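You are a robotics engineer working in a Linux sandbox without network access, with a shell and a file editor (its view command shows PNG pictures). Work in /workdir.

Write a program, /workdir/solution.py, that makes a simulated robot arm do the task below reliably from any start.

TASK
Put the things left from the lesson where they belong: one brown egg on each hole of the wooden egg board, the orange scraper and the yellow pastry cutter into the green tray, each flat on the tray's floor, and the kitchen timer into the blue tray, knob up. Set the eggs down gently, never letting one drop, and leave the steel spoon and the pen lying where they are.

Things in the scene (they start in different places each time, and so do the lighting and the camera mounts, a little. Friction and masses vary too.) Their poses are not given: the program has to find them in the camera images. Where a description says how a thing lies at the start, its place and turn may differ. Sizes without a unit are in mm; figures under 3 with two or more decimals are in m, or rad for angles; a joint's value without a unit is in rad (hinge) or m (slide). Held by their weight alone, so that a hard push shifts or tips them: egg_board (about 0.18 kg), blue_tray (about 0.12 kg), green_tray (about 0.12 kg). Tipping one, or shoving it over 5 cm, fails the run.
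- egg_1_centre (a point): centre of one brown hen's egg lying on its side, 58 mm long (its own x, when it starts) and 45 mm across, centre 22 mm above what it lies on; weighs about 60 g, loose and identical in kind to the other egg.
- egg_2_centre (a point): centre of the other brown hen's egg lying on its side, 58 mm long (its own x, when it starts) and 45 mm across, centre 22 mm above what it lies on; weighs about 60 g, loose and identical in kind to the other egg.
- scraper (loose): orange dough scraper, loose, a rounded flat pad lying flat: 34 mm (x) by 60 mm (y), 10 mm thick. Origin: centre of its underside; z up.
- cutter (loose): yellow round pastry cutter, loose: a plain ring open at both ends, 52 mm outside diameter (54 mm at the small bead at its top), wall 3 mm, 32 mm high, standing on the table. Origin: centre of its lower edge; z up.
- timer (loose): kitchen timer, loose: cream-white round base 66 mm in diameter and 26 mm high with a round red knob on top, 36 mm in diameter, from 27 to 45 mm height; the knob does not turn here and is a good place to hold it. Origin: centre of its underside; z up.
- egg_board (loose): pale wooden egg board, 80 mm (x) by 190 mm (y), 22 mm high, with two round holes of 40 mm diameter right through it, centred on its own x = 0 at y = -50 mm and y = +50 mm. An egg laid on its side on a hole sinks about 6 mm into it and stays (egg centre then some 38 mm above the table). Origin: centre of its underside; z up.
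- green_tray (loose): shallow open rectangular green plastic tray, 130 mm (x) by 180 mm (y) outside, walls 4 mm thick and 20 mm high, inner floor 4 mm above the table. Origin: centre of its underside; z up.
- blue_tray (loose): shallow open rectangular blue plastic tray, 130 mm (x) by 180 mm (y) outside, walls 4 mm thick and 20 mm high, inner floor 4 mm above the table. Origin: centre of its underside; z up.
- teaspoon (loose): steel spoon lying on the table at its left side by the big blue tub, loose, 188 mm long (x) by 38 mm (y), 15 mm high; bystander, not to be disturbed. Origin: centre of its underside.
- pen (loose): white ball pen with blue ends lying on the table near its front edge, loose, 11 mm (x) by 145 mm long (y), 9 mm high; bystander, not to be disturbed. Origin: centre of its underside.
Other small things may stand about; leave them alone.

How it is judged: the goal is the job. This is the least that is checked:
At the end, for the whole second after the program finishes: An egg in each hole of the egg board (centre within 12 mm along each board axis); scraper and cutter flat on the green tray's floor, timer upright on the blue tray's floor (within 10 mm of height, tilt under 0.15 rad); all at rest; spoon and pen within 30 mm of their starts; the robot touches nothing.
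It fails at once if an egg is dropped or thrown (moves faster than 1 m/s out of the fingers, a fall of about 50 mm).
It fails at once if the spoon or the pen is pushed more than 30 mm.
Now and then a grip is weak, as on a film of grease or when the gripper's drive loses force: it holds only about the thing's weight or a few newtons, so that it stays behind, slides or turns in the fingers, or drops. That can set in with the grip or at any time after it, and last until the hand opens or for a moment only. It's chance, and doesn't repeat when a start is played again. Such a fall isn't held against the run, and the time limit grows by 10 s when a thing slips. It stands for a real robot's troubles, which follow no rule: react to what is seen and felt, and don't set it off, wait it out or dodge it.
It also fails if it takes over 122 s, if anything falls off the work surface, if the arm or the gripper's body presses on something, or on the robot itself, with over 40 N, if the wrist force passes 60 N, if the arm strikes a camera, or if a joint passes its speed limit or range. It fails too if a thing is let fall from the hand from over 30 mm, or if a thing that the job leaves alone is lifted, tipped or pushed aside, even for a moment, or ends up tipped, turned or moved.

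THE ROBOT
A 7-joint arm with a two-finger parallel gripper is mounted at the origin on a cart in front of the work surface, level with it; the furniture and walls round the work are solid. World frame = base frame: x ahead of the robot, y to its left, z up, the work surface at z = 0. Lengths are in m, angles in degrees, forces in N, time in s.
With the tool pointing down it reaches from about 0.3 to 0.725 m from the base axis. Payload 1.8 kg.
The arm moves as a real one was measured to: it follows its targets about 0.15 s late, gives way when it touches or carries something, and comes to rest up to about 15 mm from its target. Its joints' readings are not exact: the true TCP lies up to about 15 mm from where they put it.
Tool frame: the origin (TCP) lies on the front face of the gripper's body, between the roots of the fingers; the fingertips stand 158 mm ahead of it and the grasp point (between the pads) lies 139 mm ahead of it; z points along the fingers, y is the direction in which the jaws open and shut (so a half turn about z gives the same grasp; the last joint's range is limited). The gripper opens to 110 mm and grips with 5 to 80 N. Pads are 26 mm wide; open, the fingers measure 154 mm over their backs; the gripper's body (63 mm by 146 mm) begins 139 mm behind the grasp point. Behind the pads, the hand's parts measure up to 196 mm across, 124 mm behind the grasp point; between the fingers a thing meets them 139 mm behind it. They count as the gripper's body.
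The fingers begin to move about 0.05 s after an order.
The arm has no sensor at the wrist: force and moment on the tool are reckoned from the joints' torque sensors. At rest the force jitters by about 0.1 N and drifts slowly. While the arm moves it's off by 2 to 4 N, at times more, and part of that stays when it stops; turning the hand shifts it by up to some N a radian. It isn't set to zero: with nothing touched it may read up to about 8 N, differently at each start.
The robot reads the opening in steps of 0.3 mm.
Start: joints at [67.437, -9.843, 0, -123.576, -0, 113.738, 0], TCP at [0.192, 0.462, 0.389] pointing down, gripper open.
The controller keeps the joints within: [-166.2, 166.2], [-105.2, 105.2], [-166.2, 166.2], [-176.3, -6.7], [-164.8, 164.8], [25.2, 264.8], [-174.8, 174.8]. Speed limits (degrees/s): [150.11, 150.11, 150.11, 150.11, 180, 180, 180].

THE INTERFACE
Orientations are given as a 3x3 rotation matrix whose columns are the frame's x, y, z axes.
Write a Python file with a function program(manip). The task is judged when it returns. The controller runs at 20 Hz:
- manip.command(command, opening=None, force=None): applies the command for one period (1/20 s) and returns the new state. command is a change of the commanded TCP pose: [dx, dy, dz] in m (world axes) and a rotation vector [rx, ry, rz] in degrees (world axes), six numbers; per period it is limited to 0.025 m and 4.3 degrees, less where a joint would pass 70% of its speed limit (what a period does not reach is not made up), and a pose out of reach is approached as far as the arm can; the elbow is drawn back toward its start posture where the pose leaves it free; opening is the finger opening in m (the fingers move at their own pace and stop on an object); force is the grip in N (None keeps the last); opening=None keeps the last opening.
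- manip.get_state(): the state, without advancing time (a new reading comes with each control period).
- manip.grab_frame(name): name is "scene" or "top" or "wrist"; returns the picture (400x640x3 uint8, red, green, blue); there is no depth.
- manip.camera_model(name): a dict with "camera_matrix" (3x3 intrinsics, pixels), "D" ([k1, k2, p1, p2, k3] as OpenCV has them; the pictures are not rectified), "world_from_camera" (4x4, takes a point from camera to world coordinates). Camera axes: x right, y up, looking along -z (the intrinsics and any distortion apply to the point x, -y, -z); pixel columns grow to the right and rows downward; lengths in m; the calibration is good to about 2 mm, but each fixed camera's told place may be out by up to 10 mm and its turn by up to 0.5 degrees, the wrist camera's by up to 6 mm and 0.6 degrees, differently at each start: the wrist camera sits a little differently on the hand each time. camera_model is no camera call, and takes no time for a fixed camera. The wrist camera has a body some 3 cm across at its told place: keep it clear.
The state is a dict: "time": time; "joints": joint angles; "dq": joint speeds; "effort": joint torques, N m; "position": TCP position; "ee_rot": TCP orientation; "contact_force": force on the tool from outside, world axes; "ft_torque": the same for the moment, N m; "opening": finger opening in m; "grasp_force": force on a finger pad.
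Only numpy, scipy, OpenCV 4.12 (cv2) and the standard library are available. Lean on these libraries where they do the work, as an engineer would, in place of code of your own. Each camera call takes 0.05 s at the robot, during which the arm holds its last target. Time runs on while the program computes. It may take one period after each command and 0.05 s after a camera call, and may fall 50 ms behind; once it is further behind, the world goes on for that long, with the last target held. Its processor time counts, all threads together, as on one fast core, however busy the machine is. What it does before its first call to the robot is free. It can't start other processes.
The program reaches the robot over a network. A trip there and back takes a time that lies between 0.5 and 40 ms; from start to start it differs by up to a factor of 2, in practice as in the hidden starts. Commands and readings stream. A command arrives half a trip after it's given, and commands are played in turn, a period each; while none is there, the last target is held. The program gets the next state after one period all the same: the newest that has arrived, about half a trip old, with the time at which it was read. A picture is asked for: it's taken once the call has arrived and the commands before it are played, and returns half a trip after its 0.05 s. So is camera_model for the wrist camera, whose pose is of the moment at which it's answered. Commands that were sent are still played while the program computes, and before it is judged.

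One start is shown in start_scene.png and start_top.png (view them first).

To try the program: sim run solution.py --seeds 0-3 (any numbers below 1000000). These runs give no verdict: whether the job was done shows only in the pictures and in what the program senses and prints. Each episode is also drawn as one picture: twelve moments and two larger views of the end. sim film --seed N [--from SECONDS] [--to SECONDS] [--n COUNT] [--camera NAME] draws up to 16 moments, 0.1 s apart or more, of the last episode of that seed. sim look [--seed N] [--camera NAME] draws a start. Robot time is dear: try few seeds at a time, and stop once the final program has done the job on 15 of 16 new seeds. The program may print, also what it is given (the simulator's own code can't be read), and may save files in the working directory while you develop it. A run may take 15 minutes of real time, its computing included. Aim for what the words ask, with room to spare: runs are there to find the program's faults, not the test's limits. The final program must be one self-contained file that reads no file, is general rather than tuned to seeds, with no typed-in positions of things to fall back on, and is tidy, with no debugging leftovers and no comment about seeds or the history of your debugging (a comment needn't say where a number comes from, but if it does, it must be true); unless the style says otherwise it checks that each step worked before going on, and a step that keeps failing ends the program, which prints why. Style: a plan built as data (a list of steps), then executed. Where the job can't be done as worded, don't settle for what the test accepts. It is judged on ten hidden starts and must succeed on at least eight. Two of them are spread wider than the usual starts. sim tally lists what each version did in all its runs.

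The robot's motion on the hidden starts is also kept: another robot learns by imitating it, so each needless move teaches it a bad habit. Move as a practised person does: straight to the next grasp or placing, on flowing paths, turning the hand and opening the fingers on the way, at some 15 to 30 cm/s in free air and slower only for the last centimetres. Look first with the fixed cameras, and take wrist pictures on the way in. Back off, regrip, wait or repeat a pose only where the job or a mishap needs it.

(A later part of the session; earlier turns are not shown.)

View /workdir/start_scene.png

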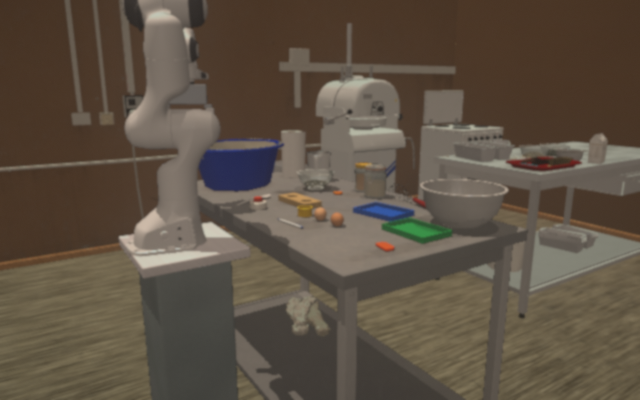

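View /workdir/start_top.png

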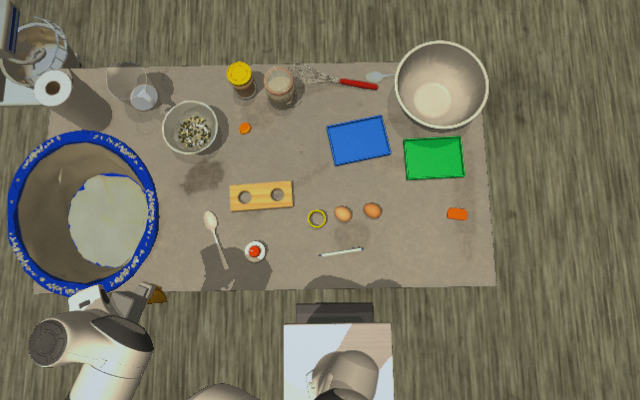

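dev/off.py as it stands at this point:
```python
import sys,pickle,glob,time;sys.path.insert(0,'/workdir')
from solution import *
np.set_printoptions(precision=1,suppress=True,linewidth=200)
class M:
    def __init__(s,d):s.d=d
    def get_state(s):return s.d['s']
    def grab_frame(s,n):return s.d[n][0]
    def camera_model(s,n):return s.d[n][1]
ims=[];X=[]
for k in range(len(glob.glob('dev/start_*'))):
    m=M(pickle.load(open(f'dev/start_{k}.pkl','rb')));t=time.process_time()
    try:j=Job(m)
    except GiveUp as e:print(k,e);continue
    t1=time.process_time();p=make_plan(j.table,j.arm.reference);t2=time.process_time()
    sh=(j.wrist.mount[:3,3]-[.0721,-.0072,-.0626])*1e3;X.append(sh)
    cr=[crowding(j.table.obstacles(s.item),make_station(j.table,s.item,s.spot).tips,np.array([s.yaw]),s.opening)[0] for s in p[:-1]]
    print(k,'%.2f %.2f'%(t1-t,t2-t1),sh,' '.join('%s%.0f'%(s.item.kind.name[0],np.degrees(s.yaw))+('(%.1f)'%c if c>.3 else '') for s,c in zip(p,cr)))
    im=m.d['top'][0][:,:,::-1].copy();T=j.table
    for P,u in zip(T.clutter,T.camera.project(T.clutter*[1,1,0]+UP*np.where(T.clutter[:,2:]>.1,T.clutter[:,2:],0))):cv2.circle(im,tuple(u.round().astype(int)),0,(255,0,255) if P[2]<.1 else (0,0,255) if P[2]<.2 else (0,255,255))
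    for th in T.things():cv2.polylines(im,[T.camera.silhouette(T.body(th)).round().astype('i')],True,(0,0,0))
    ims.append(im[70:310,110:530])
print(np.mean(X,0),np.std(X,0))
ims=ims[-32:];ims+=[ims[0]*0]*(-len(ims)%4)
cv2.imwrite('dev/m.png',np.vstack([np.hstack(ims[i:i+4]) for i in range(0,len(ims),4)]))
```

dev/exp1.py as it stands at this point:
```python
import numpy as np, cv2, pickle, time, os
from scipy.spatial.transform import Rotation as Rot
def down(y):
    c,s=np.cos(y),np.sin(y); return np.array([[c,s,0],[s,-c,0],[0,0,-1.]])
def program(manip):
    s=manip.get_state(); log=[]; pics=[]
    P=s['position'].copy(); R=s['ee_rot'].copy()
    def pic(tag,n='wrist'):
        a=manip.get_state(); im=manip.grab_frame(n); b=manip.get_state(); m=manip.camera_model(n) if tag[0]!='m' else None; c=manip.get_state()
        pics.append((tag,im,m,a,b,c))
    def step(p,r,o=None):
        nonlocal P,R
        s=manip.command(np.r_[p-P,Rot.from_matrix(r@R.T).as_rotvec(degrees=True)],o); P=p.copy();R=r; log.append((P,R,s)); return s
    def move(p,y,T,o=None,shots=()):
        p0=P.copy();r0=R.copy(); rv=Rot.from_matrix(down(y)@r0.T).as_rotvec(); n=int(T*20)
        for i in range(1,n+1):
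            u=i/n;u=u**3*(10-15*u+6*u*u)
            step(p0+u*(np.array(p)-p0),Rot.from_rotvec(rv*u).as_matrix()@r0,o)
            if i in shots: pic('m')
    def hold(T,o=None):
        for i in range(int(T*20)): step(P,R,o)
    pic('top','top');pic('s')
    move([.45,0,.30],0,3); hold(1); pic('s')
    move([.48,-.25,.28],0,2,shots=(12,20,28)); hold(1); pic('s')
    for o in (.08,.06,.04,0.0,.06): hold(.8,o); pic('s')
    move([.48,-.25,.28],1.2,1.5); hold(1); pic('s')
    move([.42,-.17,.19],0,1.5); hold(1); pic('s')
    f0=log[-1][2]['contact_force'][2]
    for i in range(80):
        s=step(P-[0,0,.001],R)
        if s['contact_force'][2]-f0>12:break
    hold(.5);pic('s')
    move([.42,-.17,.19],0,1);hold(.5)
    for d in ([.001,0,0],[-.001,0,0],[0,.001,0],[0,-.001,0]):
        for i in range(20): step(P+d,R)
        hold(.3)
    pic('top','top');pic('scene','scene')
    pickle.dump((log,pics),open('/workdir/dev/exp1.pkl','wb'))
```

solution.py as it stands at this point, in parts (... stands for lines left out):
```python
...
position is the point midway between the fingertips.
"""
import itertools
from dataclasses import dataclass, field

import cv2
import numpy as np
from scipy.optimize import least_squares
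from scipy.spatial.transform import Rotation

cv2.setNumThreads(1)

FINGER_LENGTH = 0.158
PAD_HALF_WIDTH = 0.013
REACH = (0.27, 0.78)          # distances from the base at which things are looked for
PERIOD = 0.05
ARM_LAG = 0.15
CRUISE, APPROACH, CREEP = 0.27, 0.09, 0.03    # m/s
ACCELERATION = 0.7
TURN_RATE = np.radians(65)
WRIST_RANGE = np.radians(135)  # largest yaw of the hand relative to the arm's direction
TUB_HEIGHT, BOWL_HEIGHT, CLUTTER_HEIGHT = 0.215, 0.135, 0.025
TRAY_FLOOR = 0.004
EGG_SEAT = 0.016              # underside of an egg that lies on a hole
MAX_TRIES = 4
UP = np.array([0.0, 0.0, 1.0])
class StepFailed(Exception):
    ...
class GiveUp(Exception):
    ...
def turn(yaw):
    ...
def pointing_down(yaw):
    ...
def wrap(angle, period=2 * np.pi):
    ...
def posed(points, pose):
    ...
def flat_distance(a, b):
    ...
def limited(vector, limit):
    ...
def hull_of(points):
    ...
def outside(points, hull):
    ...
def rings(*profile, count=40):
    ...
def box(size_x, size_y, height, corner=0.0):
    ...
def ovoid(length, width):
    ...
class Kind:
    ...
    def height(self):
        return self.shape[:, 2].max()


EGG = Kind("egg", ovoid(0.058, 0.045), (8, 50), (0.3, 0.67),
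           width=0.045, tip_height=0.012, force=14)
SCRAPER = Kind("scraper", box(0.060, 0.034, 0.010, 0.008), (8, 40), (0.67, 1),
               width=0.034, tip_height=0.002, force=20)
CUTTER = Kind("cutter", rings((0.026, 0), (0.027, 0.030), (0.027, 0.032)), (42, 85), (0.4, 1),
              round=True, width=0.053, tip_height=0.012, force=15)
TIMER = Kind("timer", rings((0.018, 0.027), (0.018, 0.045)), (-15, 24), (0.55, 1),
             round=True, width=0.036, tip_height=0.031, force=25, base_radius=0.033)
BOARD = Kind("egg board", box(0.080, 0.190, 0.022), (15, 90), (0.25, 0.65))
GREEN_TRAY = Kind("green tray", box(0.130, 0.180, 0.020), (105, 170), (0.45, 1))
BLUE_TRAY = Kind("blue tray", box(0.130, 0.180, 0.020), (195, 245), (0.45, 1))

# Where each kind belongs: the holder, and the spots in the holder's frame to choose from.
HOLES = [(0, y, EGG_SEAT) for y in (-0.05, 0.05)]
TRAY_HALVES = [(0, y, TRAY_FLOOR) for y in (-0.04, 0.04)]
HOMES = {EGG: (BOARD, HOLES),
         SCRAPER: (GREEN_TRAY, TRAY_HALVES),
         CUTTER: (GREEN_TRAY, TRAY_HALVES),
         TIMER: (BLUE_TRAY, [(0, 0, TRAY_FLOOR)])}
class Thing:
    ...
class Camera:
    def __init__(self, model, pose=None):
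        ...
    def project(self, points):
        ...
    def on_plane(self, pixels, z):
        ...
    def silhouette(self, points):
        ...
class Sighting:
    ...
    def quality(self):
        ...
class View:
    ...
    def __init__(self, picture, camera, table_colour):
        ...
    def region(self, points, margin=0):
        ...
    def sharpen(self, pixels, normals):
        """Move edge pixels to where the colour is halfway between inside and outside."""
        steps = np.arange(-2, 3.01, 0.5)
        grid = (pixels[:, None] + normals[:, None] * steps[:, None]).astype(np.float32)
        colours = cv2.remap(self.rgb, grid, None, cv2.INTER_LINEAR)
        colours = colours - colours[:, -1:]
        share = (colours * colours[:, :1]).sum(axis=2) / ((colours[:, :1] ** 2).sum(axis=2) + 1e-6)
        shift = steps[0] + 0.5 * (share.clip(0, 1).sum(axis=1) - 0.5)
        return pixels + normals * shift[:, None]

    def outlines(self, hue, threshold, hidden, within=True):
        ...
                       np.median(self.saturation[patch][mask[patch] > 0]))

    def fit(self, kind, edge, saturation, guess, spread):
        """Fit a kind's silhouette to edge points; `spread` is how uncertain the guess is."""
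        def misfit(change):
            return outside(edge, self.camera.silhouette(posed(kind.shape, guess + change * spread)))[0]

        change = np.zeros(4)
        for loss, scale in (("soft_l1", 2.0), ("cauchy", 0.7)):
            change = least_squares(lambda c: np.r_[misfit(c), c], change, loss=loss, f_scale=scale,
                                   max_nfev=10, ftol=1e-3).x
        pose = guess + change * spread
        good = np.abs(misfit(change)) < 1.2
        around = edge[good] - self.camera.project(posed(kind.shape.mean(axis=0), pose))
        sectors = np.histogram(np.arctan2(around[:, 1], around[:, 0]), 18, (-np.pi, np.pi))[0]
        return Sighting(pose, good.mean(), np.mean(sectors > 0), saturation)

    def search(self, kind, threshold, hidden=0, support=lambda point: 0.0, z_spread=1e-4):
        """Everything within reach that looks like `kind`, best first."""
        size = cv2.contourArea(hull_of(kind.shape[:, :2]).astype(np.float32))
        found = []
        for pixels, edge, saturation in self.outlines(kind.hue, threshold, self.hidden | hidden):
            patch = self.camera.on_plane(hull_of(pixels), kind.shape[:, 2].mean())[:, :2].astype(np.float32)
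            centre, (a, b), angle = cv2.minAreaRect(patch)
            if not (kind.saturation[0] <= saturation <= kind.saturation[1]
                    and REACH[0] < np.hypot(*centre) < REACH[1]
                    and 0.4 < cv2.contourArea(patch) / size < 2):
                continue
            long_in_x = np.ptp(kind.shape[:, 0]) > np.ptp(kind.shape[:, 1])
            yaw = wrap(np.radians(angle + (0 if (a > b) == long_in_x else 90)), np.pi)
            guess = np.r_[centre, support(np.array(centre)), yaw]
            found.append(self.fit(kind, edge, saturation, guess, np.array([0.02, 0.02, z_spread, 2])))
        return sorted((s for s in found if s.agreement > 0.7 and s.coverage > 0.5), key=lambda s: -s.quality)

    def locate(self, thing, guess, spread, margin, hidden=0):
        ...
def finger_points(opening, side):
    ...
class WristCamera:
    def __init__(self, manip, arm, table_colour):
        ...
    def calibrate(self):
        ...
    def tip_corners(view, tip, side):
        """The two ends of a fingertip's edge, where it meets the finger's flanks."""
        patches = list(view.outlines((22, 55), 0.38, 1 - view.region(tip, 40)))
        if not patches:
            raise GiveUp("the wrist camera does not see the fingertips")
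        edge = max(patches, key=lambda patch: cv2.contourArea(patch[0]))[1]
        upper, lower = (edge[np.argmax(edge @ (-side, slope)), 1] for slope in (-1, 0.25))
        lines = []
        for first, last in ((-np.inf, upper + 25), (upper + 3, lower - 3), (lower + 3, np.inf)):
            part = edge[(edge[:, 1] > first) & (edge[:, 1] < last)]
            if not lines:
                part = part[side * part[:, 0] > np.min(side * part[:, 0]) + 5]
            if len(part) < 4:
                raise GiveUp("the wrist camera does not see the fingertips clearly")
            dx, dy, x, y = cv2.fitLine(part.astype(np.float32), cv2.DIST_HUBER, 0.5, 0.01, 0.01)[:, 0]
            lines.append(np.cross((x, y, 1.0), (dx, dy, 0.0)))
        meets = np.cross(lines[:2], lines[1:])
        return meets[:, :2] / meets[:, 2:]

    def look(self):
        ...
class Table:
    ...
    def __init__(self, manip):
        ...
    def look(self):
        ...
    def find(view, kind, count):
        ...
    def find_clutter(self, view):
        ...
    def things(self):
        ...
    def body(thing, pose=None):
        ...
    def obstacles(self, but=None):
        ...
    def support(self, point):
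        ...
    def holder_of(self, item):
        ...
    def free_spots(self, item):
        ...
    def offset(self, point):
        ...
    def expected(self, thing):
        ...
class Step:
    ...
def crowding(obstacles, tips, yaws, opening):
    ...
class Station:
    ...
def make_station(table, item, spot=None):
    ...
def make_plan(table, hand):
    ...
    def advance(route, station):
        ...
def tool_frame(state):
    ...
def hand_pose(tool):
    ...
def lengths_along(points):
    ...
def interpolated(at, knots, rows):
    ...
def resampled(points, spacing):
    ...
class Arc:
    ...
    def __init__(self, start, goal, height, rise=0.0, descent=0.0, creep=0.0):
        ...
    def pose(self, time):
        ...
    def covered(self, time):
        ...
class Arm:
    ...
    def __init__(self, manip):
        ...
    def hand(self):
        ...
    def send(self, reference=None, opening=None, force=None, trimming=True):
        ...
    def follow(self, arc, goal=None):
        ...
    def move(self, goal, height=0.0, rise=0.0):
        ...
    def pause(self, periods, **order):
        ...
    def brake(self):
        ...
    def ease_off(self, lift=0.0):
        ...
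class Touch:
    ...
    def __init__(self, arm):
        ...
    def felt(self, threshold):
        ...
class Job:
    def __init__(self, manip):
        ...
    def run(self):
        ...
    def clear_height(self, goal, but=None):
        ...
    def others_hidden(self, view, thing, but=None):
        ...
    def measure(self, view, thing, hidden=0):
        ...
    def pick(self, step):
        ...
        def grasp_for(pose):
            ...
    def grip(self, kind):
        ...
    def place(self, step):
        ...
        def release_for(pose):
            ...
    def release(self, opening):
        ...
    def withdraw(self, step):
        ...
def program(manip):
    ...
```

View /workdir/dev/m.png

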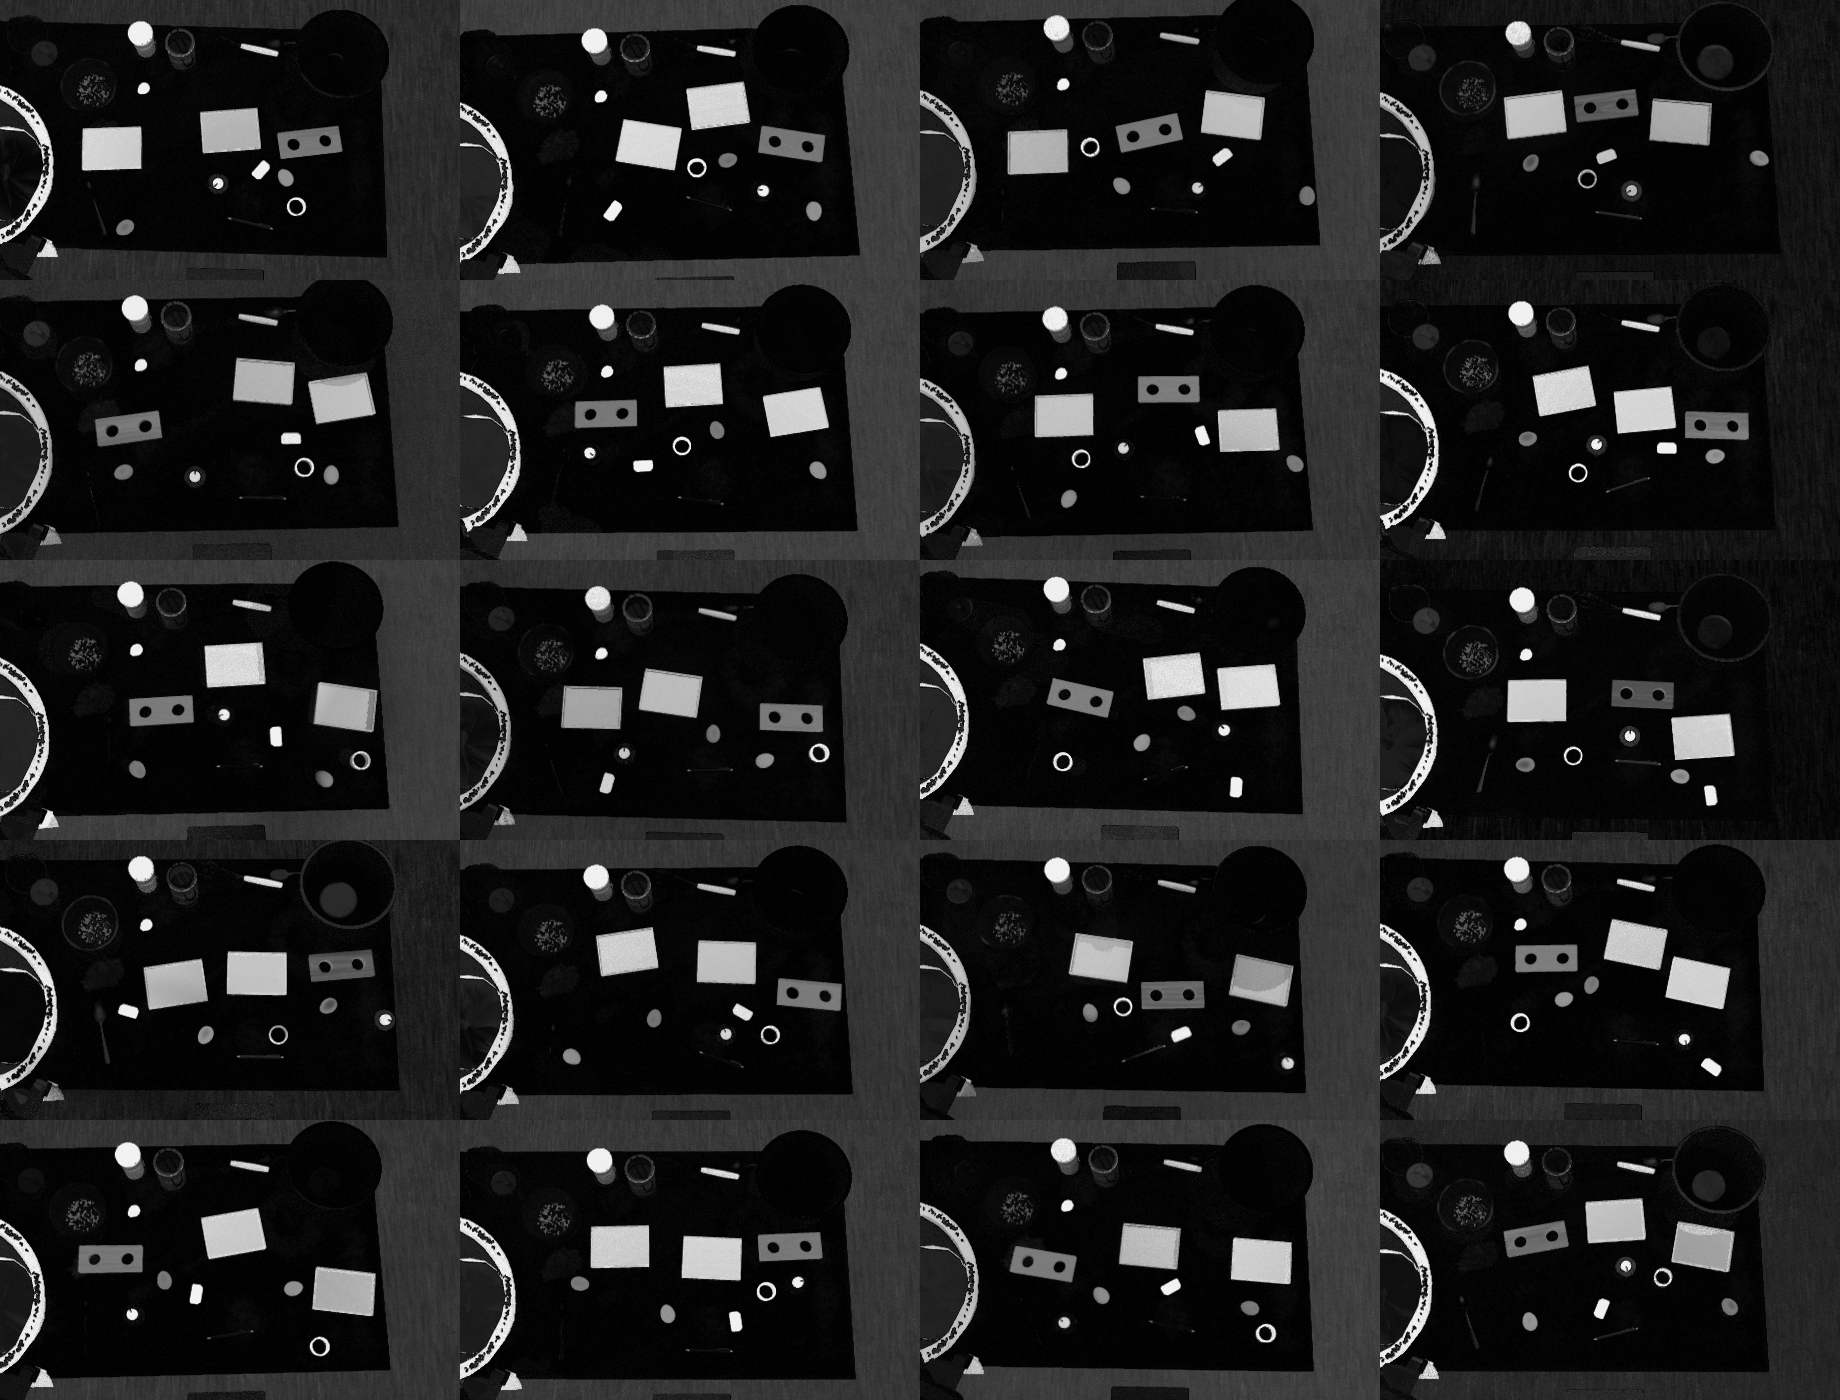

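```bash
cd /workdir; python3 - <<'E'
s=open('/workdir/solution.py').read()
s=s.replace("steps = np.arange(-2, 3.01, 0.5)","steps = np.arange(-1.5, 2.01, 0.5)").replace("        colours = colours - colours[:, -1:]\n","        colours = colours - colours[:, -1:]\n        colours -= colours.mean(axis=2, keepdims=True)      # grey is left out, and with it shadows\n")
open('/workdir/solution.py','w').write(s)
E
cat > dev/d.py <<'E'
exec(open('dev/off.py').read().split("ims=[]")[0])
tc=WristCamera.tip_corners
def f(v,t,s):
    r=tc(v,t,s);print(r.ravel(),v.camera.project(t).ravel());return r
WristCamera.tip_corners=staticmethod(f)
of=View.fit
def g(s,k,e,*a):
    r=of(s,k,e,*a);print(' ',k.name,len(e),r.pose*[1e3,1e3,1e3,57],(r.pose-a[1])*[1e3,1e3,1e3,57],'%.2f %.2f'%(r.agreement,r.coverage));return r
View.fit=g
for k in (0,4):
    m=M(pickle.load(open(f'dev/start_{k}.pkl','rb')))
    try:Job(m)
    except GiveUp as e:print(e)
E
python3 dev/d.py
```

```text
  egg board 90 [ 518.4 -331.6   -0.    -3. ] [-0.4  0.5 -0.   0.2] 1.00 1.00
  egg board 90 [ 518.5 -331.6   -0.    -3. ] [-0.   0.7 -0.   0.1] 1.00 1.00
  egg board 88 [ 518.5 -331.6   -0.    -2.9] [ 0.4  0.6 -0.   0.2] 1.00 1.00
  green tray 98 [689.4 -54.8  -0.    4.6] [ 0.8  0.8 -0.  -0. ] 1.00 1.00
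  green tray 98 [689.4 -54.8  -0.    4.6] [ 0.8  0.8 -0.  -0.1] 1.00 1.00
  green tray 97 [689.3 -54.8  -0.    4.7] [ 0.8  1.2 -0.   0.1] 1.00 1.00
  blue tray 101 [570.  149.7  -0.    3.1] [ 0.1  0.1 -0.  -0.1] 1.00 1.00
  blue tray 101 [570.  149.7  -0.    3.1] [ 0.2 -0.  -0.   0.1] 1.00 1.00
  blue tray 100 [569.9 149.7  -0.    3.1] [ 0.5 -0.1 -0.   0.1] 1.00 1.00
  egg 46 [ 369.8 -225.2   -0.    97.2] [-0.6  0.2 -0.   7.7] 0.91 0.89
  egg 48 [527.2 -99.3  -0.   33.1] [ 0.1  1.1 -0.  33.9] 1.00 1.00
  egg 45 [ 370.1 -224.3   -0.   -72.9] [ -1.    0.4  -0.  -27.1] 1.00 1.00
  egg 44 [527.2 -99.4  -0.   33.6] [  0.   -0.5  -0.  -10.3] 1.00 1.00
  egg 44 [ 369.2 -225.7   -0.    93.1] [ 0.3 -1.8 -0.   3.6] 0.80 0.78
  egg 44 [527.1 -99.2  -0.   35.7] [ 0.  -0.3 -0.  -8.2] 1.00 1.00
  scraper 52 [247.6 541.4   0.  -91.7] [-7.3  3.6  0.  -2.2] 0.58 0.67
  scraper 45 [544.1 303.7  -0.   40.7] [-0.1 -0.  -0.  -0.4] 1.00 1.00
  scraper 57 [246.9 540.   -0.  -87.8] [-6.6  2.1 -0.   1.7] 0.60 0.61
  scraper 44 [544.1 303.7  -0.   40.7] [-0.   0.4 -0.  -4.4] 1.00 1.00
  scraper 57 [246.9 540.   -0.  -88.1] [-6.6  2.3 -0.   1.4] 0.56 0.61
  scraper 44 [544.1 303.6  -0.   40.7] [ 0.1  0.6 -0.   0.4] 1.00 1.00
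  cutter 57 [ 373.1 -420.7    0.    10.2] [-0.3 -1.9  0.  10.2] 1.00 1.00
  cutter 57 [ 373.1 -421.     0.    11.1] [-0.3 -2.2  0.  11.1] 1.00 1.00
  cutter 55 [ 373.1 -421.2   -0.     2.7] [-0.3 -1.1 -0.   2.8] 1.00 1.00
  timer 30 [424.6 108.5  -0.  -90.4] [-1.8 -0.5 -0.  -1.3] 0.77 0.78
  timer 45 [531.2 291.6   0.  -27.2] [-6.8 -5.8  0.  21.2] 0.58 0.78
  timer 30 [424.5 108.5  -0.  -89.2] [-1.9 -0.5 -0.  -0.1] 0.77 0.78
  timer 44 [531.3 291.6   0.  -12.7] [-6.8 -5.4  0.  31.7] 0.57 0.72
  timer 30 [428.6 109.1  -0.  -48.2] [ 2.2  0.2 -0.  22.9] 0.70 0.67
  timer 45 [531.3 291.5   0.  -58.6] [-6.7 -5.4  0.  -9.4] 0.58 0.78
[208.7 235.4 240.4 257.9] [230.9 219.7 233.2 265. ]
[459.3 233.3 424.1 258.4] [435.1 219.6 432.3 264.9]
the fingertips are not where the wrist camera should see them
  egg board 88 [ 610.5 -329.2   -0.    -0.4] [ 0.5  1.1 -0.   0.3] 1.00 1.00
  egg board 87 [ 610.6 -330.1   -0.    -0.2] [ 0.5 -0.  -0.   0.2] 1.00 1.00
  egg board 86 [ 610.9 -331.1   -0.    -0.5] [ 1.9 -2.2 -0.   0. ] 0.88 1.00
  green tray 98 [ 697.5 -108.7   -0.    -5.9] [ 0.9  0.6 -0.  -0.1] 1.00 1.00
  green tray 98 [ 697.5 -108.7   -0.    -5.8] [ 1.2  0.7 -0.  -0.1] 1.00 1.00
  green tray 97 [ 697.7 -108.6   -0.    -5.9] [ 1.1  0.3 -0.  -0.1] 0.99 1.00
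  blue tray 102 [553.1 324.8  -0.   -0.1] [ 0.   0.2 -0.  -0.2] 1.00 1.00
  blue tray 101 [553.1 324.9  -0.   -0.1] [ 0.2 -0.7 -0.  -0.1] 1.00 1.00
  blue tray 101 [553.  324.7  -0.   -0.2] [ 0.3 -0.7 -0.   0.2] 1.00 1.00
  egg 48 [ 475.4 -269.4   -0.   107.6] [ 0.8  0.8 -0.  20. ] 1.00 1.00
  egg 45 [546.4  84.9  -0.   10.2] [-2.2 -0.3 -0.  11.8] 0.80 0.78
  egg 46 [ 474.6 -270.7   -0.    94.6] [ 0.  -0.6 -0.   7. ] 0.83 0.83
  egg 44 [546.6  84.8  -0.   12.2] [-2.1 -0.4 -0.  13.8] 0.80 0.78
  egg 44 [ 474.6 -270.7   -0.   -83. ] [ -1.5  -1.9  -0.  -35.3] 0.82 0.83
  egg 43 [550.2  83.3  -0.   14. ] [ 3.1 -0.5 -0.  15.6] 0.77 0.78
  egg 63 [ 584. -260.   -0.   77.] [ -1.3   7.1  -0.  -10.6] 0.43 0.44
  egg 39 [ 599.9 -274.1   -0.   158.2] [-11.7  14.9  -0.  120.1] 0.87 0.44
  egg 82 [ 596.3 -372.3    0.   164.9] [ -2.9 -12.1   0.   77.3] 0.54 0.61
  scraper 48 [236.8 541.9   0.   76.3] [ 4.9  9.1  0.  15.8] 0.56 0.50
  scraper 53 [ 407.3 -134.7   -0.    -8.9] [-0.4  0.3 -0.   0. ] 1.00 1.00
  scraper 49 [236.9 541.9   0.   75.8] [ 5.   9.1  0.  15.3] 0.53 0.50
  scraper 52 [ 407.4 -134.6   -0.    -8.6] [-0.2  0.4 -0.  -0.1] 1.00 1.00
  scraper 42 [236.8 541.7   0.   76.3] [ -1.3   5.7   0.  -11.3] 0.64 0.56
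  scraper 52 [ 407.4 -134.6   -0.    -8.8] [-0.1  0.1 -0.   1.3] 1.00 1.00
  cutter 54 [ 392.5 -309.9   -0.    29.9] [  0.4  -1.4  -0.  -11.5] 1.00 1.00
  cutter 53 [ 392.5 -310.1   -0.    37.6] [ 1.2 -0.8 -0.  -4.1] 1.00 1.00
  cutter 45 [ 592.1 -353.9   -0.  -154.3] [   4.4   -7.7   -0.  -152.3] 0.44 0.33
  cutter 54 [ 392.7 -310.3   -0.   -12.5] [ -0.9  -0.5  -0.  -10.5] 1.00 1.00
  timer 30 [405.4 250.2  -0.   84.9] [-1.8 -2.5 -0.  -4.3] 0.63 0.61
  timer 30 [405.4 250.2  -0.   84.9] [-1.8 -2.5 -0.  -4.3] 0.63 0.61
  timer 30 [405.3 250.2  -0.   -3.9] [-0.6 -2.6 -0.  -1.9] 0.63 0.61
the top camera shows 0 of 1 timer(s)
```

```bash
cd /workdir; python3 - <<'E'
s=open('/workdir/solution.py').read()
a=s.index("        change = np.zeros(4)\n        for loss");b=s.index("        pose = guess + change")
s=s[:a]+'''        def robust(change, scale):
            error = misfit(change) / scale
            return np.r_[scale * np.sign(error) * np.sqrt(np.log1p(error ** 2)), change]

        change = np.zeros(4)
        for scale in (5.0, 0.8):
            change = least_squares(robust, change, lambda c, s: approx_fprime(c, robust, 1e-4, s), args=(scale,),
                                   method="lm", x_scale=1.0, ftol=1e-3, max_nfev=10).x
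'''+s[b:]
s=s.replace("import least_squares","import approx_fprime, least_squares")
s=s.replace("            centre, (a, b), angle = cv2.minAreaRect(patch)\n","            centre = cv2.minAreaRect(patch)[0]\n")
s=s.replace("""            yaw = wrap(np.radians(angle + (0 if (a > b) == long_in_x else 90)), np.pi)
""","""            moments = cv2.moments(1000 * patch)
            long_axis = np.arctan2(2 * moments["mu11"], moments["mu20"] - moments["mu02"]) / 2
            yaw = wrap(long_axis + (0 if long_in_x else np.pi / 2), np.pi)
""")
s=s.replace("""            dx, dy, x, y = cv2.fitLine(part.astype(np.float32), cv2.DIST_HUBER, 0.5, 0.01, 0.01)[:, 0]
            lines.append(np.cross((x, y, 1.0), (dx, dy, 0.0)))
""","""            middle = part.mean(axis=0)
            lines.append(np.cross(np.r_[middle, 1], np.r_[np.linalg.svd(part - middle)[2][0], 0]))
""")
open('/workdir/solution.py','w').write(s)
E
export OPENBLAS_NUM_THREADS=1; python3 dev/d.py | grep -vE "tray|board";  python3 dev/off.py
```

```text
  egg 46 [ 370.2 -224.5   -0.   -75.6] [-0.2  0.9 -0.  -3.3] 1.00 1.00
  egg 48 [527.1 -99.2  -0.   33.8] [ 0.1  1.2 -0.   5.1] 1.00 1.00
  egg 45 [ 370.1 -224.4   -0.   -75.5] [-1.   0.2 -0.  -1.8] 1.00 1.00
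  egg 44 [527.1 -99.3  -0.   35.1] [ 0.  -0.4 -0.   3.7] 1.00 1.00
  egg 44 [ 370.  -224.4   -0.   -78.1] [ 1.1 -0.4 -0.  -0.5] 1.00 1.00
  egg 44 [527.1 -99.3  -0.   35.5] [-0.  -0.3 -0.   1.2] 1.00 1.00
  scraper 52 [247.5 541.9   0.  -91.2] [ -7.4   4.    0.  -32.5] 0.58 0.67
  scraper 45 [544.2 303.7  -0.   40.7] [-0.1  0.  -0.   1.1] 1.00 1.00
  scraper 57 [246.9 540.2  -0.  -88. ] [ -6.5   2.4  -0.  -19. ] 0.60 0.61
  scraper 44 [544.1 303.7  -0.   40.8] [-0.   0.5 -0.   0.4] 1.00 1.00
  scraper 57 [247.  540.3  -0.  -88.5] [ -6.4   2.6  -0.  -19.1] 0.61 0.67
  scraper 44 [544.1 303.7  -0.   40.7] [ 0.1  0.7 -0.   0.6] 1.00 1.00
  cutter 57 [ 373.1 -420.8    0.    19. ] [-0.3 -1.9  0.  11.4] 1.00 1.00
  cutter 57 [ 373.1 -421.     0.    20.2] [-0.3 -2.2  0.  10.9] 1.00 1.00
  cutter 55 [ 373.  -421.2   -0.     2.7] [ -0.3  -1.1  -0.  -11.6] 1.00 1.00
  timer 30 [426.  108.5  -0.  -95.4] [ -0.4  -0.4  -0.  -13.4] 0.93 0.94
  timer 45 [532.7 292.8   0.  -45.1] [-5.4 -4.6  0.   4.3] 0.53 0.72
  timer 30 [426.4 108.7  -0.  -84.4] [-0.  -0.3 -0.   2.4] 0.93 0.94
  timer 44 [538.  297.2   0.  -27.9] [-0.2  0.1  0.  21.3] 0.36 0.56
  timer 30 [426.  108.2  -0.  -90.6] [-0.3 -0.7 -0.  -8.7] 0.83 0.83
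  timer 45 [532.4 292.4   0.  -57.9] [-5.5 -4.5  0.  -8.5] 0.56 0.72
[208.7 235.4 240.6 257.2] [230.9 219.7 233.2 265. ]
[459.1 233.3 423.8 258. ] [435.1 219.6 432.3 264.9]
the fingertips are not where the wrist camera should see them
  egg 48 [ 475.5 -269.3   -0.   -70.6] [ 0.9  0.9 -0.   0.2] 1.00 1.00
  egg 45 [548.5  84.2  -0.   21.5] [-0.1 -1.  -0.   1. ] 1.00 1.00
  egg 46 [ 475.2 -269.8   -0.   -76.4] [ 0.6  0.4 -0.  -7.8] 0.93 0.94
  egg 44 [548.3  84.1  -0.   20.4] [-0.3 -1.2 -0.   0.5] 1.00 1.00
  egg 44 [ 475.4 -269.3   -0.   -72.6] [-0.7 -0.5 -0.  -3.2] 1.00 1.00
  egg 43 [548.8  83.9  -0.   20.1] [ 1.7  0.1 -0.  -1.5] 1.00 1.00
  egg 63 [ 583.9 -259.9   -0.    76.7] [-1.4  7.2 -0.   4.4] 0.43 0.44
  egg 39 [ 600.  -273.8   -0.   155.1] [-11.5  15.2  -0.  119.9] 0.90 0.44
  egg 82 [ 596.2 -372.1    0.   -13.8] [ -3.1 -11.9   0.   52.4] 0.54 0.61
  scraper 48 [236.9 541.9   0.   76.1] [ 5.   9.1  0.  15.2] 0.56 0.50
  scraper 53 [ 407.3 -134.7   -0.    -8.9] [-0.4  0.3 -0.  -0.5] 1.00 1.00
  scraper 49 [237.  541.8   0.   75.4] [ 5.1  9.1  0.  12.6] 0.53 0.50
  scraper 52 [ 407.4 -134.6   -0.    -8.6] [-0.3  0.4 -0.   0.6] 1.00 1.00
  scraper 42 [237.  541.8   0.   75.9] [-1.1  5.9  0.  -3.1] 0.64 0.56
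  scraper 52 [ 407.3 -134.6   -0.    -8.8] [-0.1  0.  -0.   0.6] 1.00 1.00
  cutter 54 [ 392.5 -309.9   -0.    21.3] [ 0.4 -1.4 -0.   2.2] 1.00 1.00
  cutter 53 [ 392.5 -310.1   -0.     1.8] [  1.2  -0.8  -0.  -13.5] 1.00 1.00
  cutter 45 [ 592.1 -353.8   -0.   -26.4] [  4.4  -7.6  -0.  -40.5] 0.44 0.33
  cutter 54 [ 392.7 -310.3   -0.    14.4] [-0.9 -0.5 -0.  -5.8] 1.00 1.00
  timer 30 [ 405.5  250.8   -0.  -117.7] [ -1.7  -1.9  -0.  -47.1] 0.67 0.67
  timer 30 [ 405.5  250.8   -0.  -117.7] [ -1.7  -1.9  -0.  -47.1] 0.67 0.67
  timer 30 [405.5 250.9  -0.    4. ] [-0.4 -1.9 -0.  28.9] 0.67 0.67
the top camera shows 0 of 1 timer(s)
0 the fingertips are not where the wrist camera should see them
1 the fingertips are not where the wrist camera should see them
2 the fingertips are not where the wrist camera should see them
3 the top camera shows 0 of 1 timer(s)
4 the top camera shows 0 of 1 timer(s)
5 the fingertips are not where the wrist camera should see them
6 the fingertips are not where the wrist camera should see them
7 the fingertips are not where the wrist camera should see them
8 the fingertips are not where the wrist camera should see them
9 the fingertips are not where the wrist camera should see them
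10 the top camera shows 0 of 1 timer(s)
11 the fingertips are not where the wrist camera should see them
12 the fingertips are not where the wrist camera should see them
13 the fingertips are not where the wrist camera should see them
14 the top camera shows 0 of 1 timer(s)
15 the fingertips are not where the wrist camera should see them
16 the top camera shows 0 of 1 timer(s)
17 the top camera shows 0 of 1 timer(s)
18 the fingertips are not where the wrist camera should see them
19 the fingertips are not where the wrist camera should see them
20 the fingertips are not where the wrist camera should see them
21 the fingertips are not where the wrist camera should see them
22 the fingertips are not where the wrist camera should see them
23 the fingertips are not where the wrist camera should see them
24 the top camera shows 0 of 1 timer(s)
25 the fingertips are not where the wrist camera should see them
26 the top camera shows 0 of 1 timer(s)
27 the top camera shows 0 of 1 timer(s)
28 the fingertips are not where the wrist camera should see them
29 the top camera shows 0 of 1 timer(s)
30 the top camera shows 0 of 1 timer(s)
31 the fingertips are not where the wrist camera should see them
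nan nan
numpy/_core/fromnumeric.py:3860: RuntimeWarning: Mean of empty slice.
  return _methods._mean(a, axis=axis, dtype=dtype,
numpy/_core/_methods.py:144: RuntimeWarning: invalid value encountered in scalar divide
  ret = ret.dtype.type(ret / rcount)
numpy/_core/_methods.py:222: RuntimeWarning: Degrees of freedom <= 0 for slice
  ret = _var(a, axis=axis, dtype=dtype, out=out, ddof=ddof,
numpy/_core/_methods.py:180: RuntimeWarning: invalid value encountered in divide
  arrmean = um.true_divide(arrmean, div, out=arrmean,
numpy/_core/_methods.py:214: RuntimeWarning: invalid value encountered in scalar divide
  ret = ret.dtype.type(ret / rcount)
Traceback (most recent call last):
  File "/workdir/dev/off.py", line 23, in <module>
    ims=ims[-32:];ims+=[ims[0]*0]*(-len(ims)%4)
                        ~~~^^^
IndexError: list index out of range
```

```bash
cd /workdir; cat > dev/d.py <<'E'
exec(open('dev/off.py').read().split("ims=[]")[0])
m=M(pickle.load(open(f'dev/start_0.pkl','rb')))
v=View(m.d['wrist'][0],Camera(m.d['wrist'][1],np.linalg.inv(tool_frame(m.d['s']))@m.d['wrist'][1]['world_from_camera']),np.array([147,141,125.]))
tip=np.array([[.013,-.0552,.158],[-.013,-.0552,.158]])
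for p in v.outlines((22,55),.38,1-v.region(tip,40)):print(p[1].T)
log,pics=pickle.load(open('dev/exp1.pkl','rb'))
cv2.imwrite('dev/z.png',cv2.resize(pics[4][1][180:280,40:150,::-1],None,fx=7,fy=7,interpolation=0))
E
python3 dev/d.py
```

View /workdir/dev/z.png

```text
[[229.9 228.7 227.8 226.8 225.8 224.8 224.  222.8 221.9 221.  219.8 218.9 218.  216.9 215.9 215.  213.8 212.9 211.9 210.8 210.  208.8 207.8 207.  205.8 204.8 204.  202.8 201.9 200.8 199.8 199.
  197.8 197.  195.8 194.8 194.  192.7 220.4 220.5 221.4 221.5 222.2 222.5 223.2 223.5 224.  224.4 224.9 225.3 225.9 226.3 226.8 227.2 227.9 228.3 228.9 229.3 229.9 230.3 230.9 231.2 231.8 232.2
  232.8 233.1 233.  233.  233.  233.  233.  233.1 233.  233.1 233.1 233.1 233.1 232.8 232.5 232.6 232.6 232.7 232.6 232.5 232.3 232.2 232.1 232.1 232.  232.  231.9 231.9 232.  232.  232.  232.
  232.1 231.9 231.6 231.6 231.7 231.5 231.3 231.4 231.1 231.  230.9 230.7 230.7 230.9]
 [227.8 228.2 228.3 228.5 229.3 229.4 230.  230.5 230.6 231.  231.5 231.6 232.  232.6 232.6 232.9 233.4 233.8 234.7 234.5 234.9 235.5 235.6 235.9 236.5 236.5 236.9 237.5 237.9 238.5 238.6 238.9
  239.5 240.  240.4 240.5 240.9 241.5 300.2 299.3 298.2 297.3 296.1 295.2 294.1 293.2 292.  291.2 290.  289.2 287.9 287.2 285.9 285.1 283.9 283.1 281.9 281.1 279.9 279.2 277.9 277.1 275.9 275.1
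  274.  273.  272.  271.  270.  269.  268.  267.  266.  265.  264.  263.  262.  261.  260.  259.  258.  257.  256.  255.  254.  253.  252.  251.  250.  249.  248.  247.  246.  245.  244.  243.
  242.  241.  240.  239.  238.  236.9 236.  235.  234.  233.  232.  231.  230.  229. ]]
```

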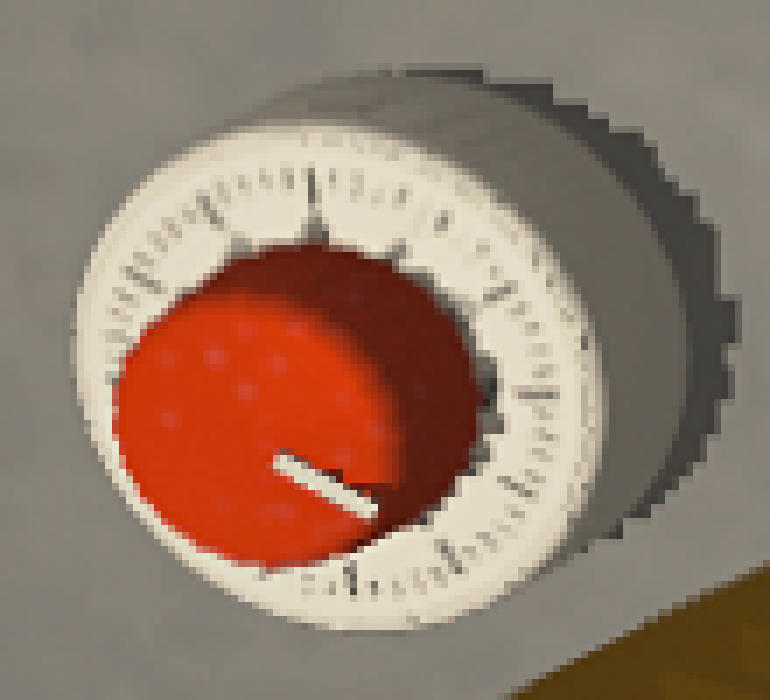

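```bash
cd /workdir; python3 - <<'E'
s=open('/workdir/solution.py').read()
a=s.index("        upper, lower = (edge");b=s.index("            if len(part) < 4")
s=s[:a]+'''        upper, lower = (edge[np.argmax(edge @ (-side, slope))] for slope in (-1, 0.25))
        rows, outward = edge[:, 1], side * (edge[:, 0] - upper[0])
        lines = []
        for part in (edge[(rows < upper[1] + 25) & (outward > 3)],
                     edge[(rows > upper[1] + 3) & (rows < lower[1] - 3) & (outward < 3)],
                     edge[rows > lower[1] + 3]):
'''+s[b:]
s=s.replace("rings((0.018, 0.027), (0.018, 0.045))","rings((0.018, 0.027), (0.017, 0.043), (0.015, 0.045))")
open('/workdir/solution.py','w').write(s)
E
export OPENBLAS_NUM_THREADS=1; python3 dev/off.py
```

View /workdir/dev/m.png

```text
0 0.33 0.07 [ 3.4 -0.3  1.8] t45 t45 s41 s38 e34 e-15 c-30 c-30 e-76 e-75
1 0.40 0.07 [ 4.2 -0.3 -0.3] c68 c68 s88 s38 e-14 e-15 e-8 e-7 t-7 t-7
2 0.32 0.08 [2.7 5.1 1.4] t7 t0 e-25(1.3) e-22 e-27 e-15 c-15 c0 s1 s0
3 0.34 0.08 [-0.1  1.1  3.1] e46 e0 t0 t0 c0 c-38 s-66 s-68 e-92 e-90
4 0.31 0.14 [-1.2  0.9 -4.2] t30 t30 e22 e-45 e-71 e-30 c-30 c-30 s-9 s-7
5 0.35 0.08 [-4.3 -0.7 -1.8] s-17 s-22 e-26 e-22 e2 e7 t7 t7 c7 c45
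6 0.35 0.09 [ 0.7 -0.7  4.8] c38 c7 e-9 e-7 t-7 t-7 e-2 e-7 s-58 s-7
7 0.34 0.07 [0.7 2.2 2.1] e-6 e0 e1 e0 t0 t0 s36 s38 c38 c38
8 0.34 0.08 [1.7 2.4 1.7] e-17 e-15 t-15 t-15 c-15 c-15 e-47 e-82 s-117 s-112
9 0.28 0.08 [-0.4 -1.8  1.9] e25 e0 c0 c0 e-9 e-22 t-22 t-38 s-68 s-60
10 0.31 0.13 [ 3.3  5.1 -2.6] s97 s45 e46 e30 c15 c0 t-38 t-38 e-72 e-53(0.9)
11 0.33 0.09 [ 4.6 -1.7 -1.5] c68 c0 t-22 t-22 s-24 s-15 e-9 e-22 e-43 e-45
12 0.36 0.09 [-1.6  1.7  4.3] e123 e38 e32 e0 c-30 c-30 s-40(0.8) s-30 t-30 t-30
13 0.36 0.08 [ 2.5 -0.1  1. ] s-36 s-45 e-73 e-45 e-2 e-15 t-15 t-15 c-15 c-15
14 0.36 0.08 [-0.3 -2.6  3.1] e47 e22 t0 t0 e-5 e-22 s-54 s-53 c-53 c-90(0.8)
15 0.35 0.08 [0.2 6.6 4.1] c7 c-7 t-7 t-7 e-34 e-45 s-70 s-75 e-108 e-105
16 0.37 0.10 [-3.3  1.4  4.5] t15 t0 e-4 e-45 e-74 e-75 c-75 c-75 s-90 s-90
17 0.32 0.15 [3.6 0.1 4.3] s92 s45 c38 c38 e18 e38(0.5) t38 t38 e34 e38
18 0.33 0.08 [0.9 4.  0.5] c30 c30 s18 s22 e41 e7 t7 t7 e-29 e-30
19 0.28 0.09 [3.5 1.6 3.5] c68 c68 t68 t68 s89 s90 e101 e98 e99 e98
20 0.36 0.09 [0.5 0.9 2.8] e39 e45 e51 e15 t0 t0 c0 c0 s2 s0
21 0.36 0.09 [-2.   0.1  2.5] t22 t7 e-4 e-45 e-70 e-38 c-38 c-38 s-14 s15
22 0.34 0.08 [ 1.9 -0.   5.7] c68 c68 e70 e22 t0 t0 s-4 s-7 e-41 e-38
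23 0.35 0.08 [ 1.6 -0.1 -1.7] e92 e82 e81(0.5) e38 t15 t15 c15 c7 s6 s7
24 0.30 0.12 [-5.   5.7 -1.2] s74(0.6) s53 c0 c0 e-30 e-38 e-55 e-22 t-22 t-22
25 0.31 0.08 [5.1 2.6 1.8] e59(4.9) e0 c0 c0 e-10 e-7 t-7 t30 s58 s60
26 0.40 0.09 [2.3 5.1 0.6] e20 e22 c30 c-45 e-72 e-68 s-66 s-60 t-60 t-60
27 0.32 0.08 [-0.8 -3.3 -1.4] c53 c53 t53 t53 s55 s-7 e-18 e-45 e-70 e-68
28 0.33 0.08 [-3.6  3.2 -1.6] t38 t0 s-9 s-30 c-38 c-45 e-75 e15 e12 e0(4.0)
29 0.37 0.08 [3.1 0.5 3.3] e78(4.4) e-15 c-15 c7 e14 e7(0.7) t7 t7 s7 s45
30 0.32 0.09 [ 2.5  1.3 -2.2] t68 t68 c68 c90 s120 s98 e79(12.0) e45 e42 e22(2.3)
31 0.31 0.14 [-2.9 -4.1  1.6] e16 e15 t0 t0 s-22 s-15 c-15 c0 e33 e38
[0.7 1.1 1.3] [2.7 2.6 2.5]
```

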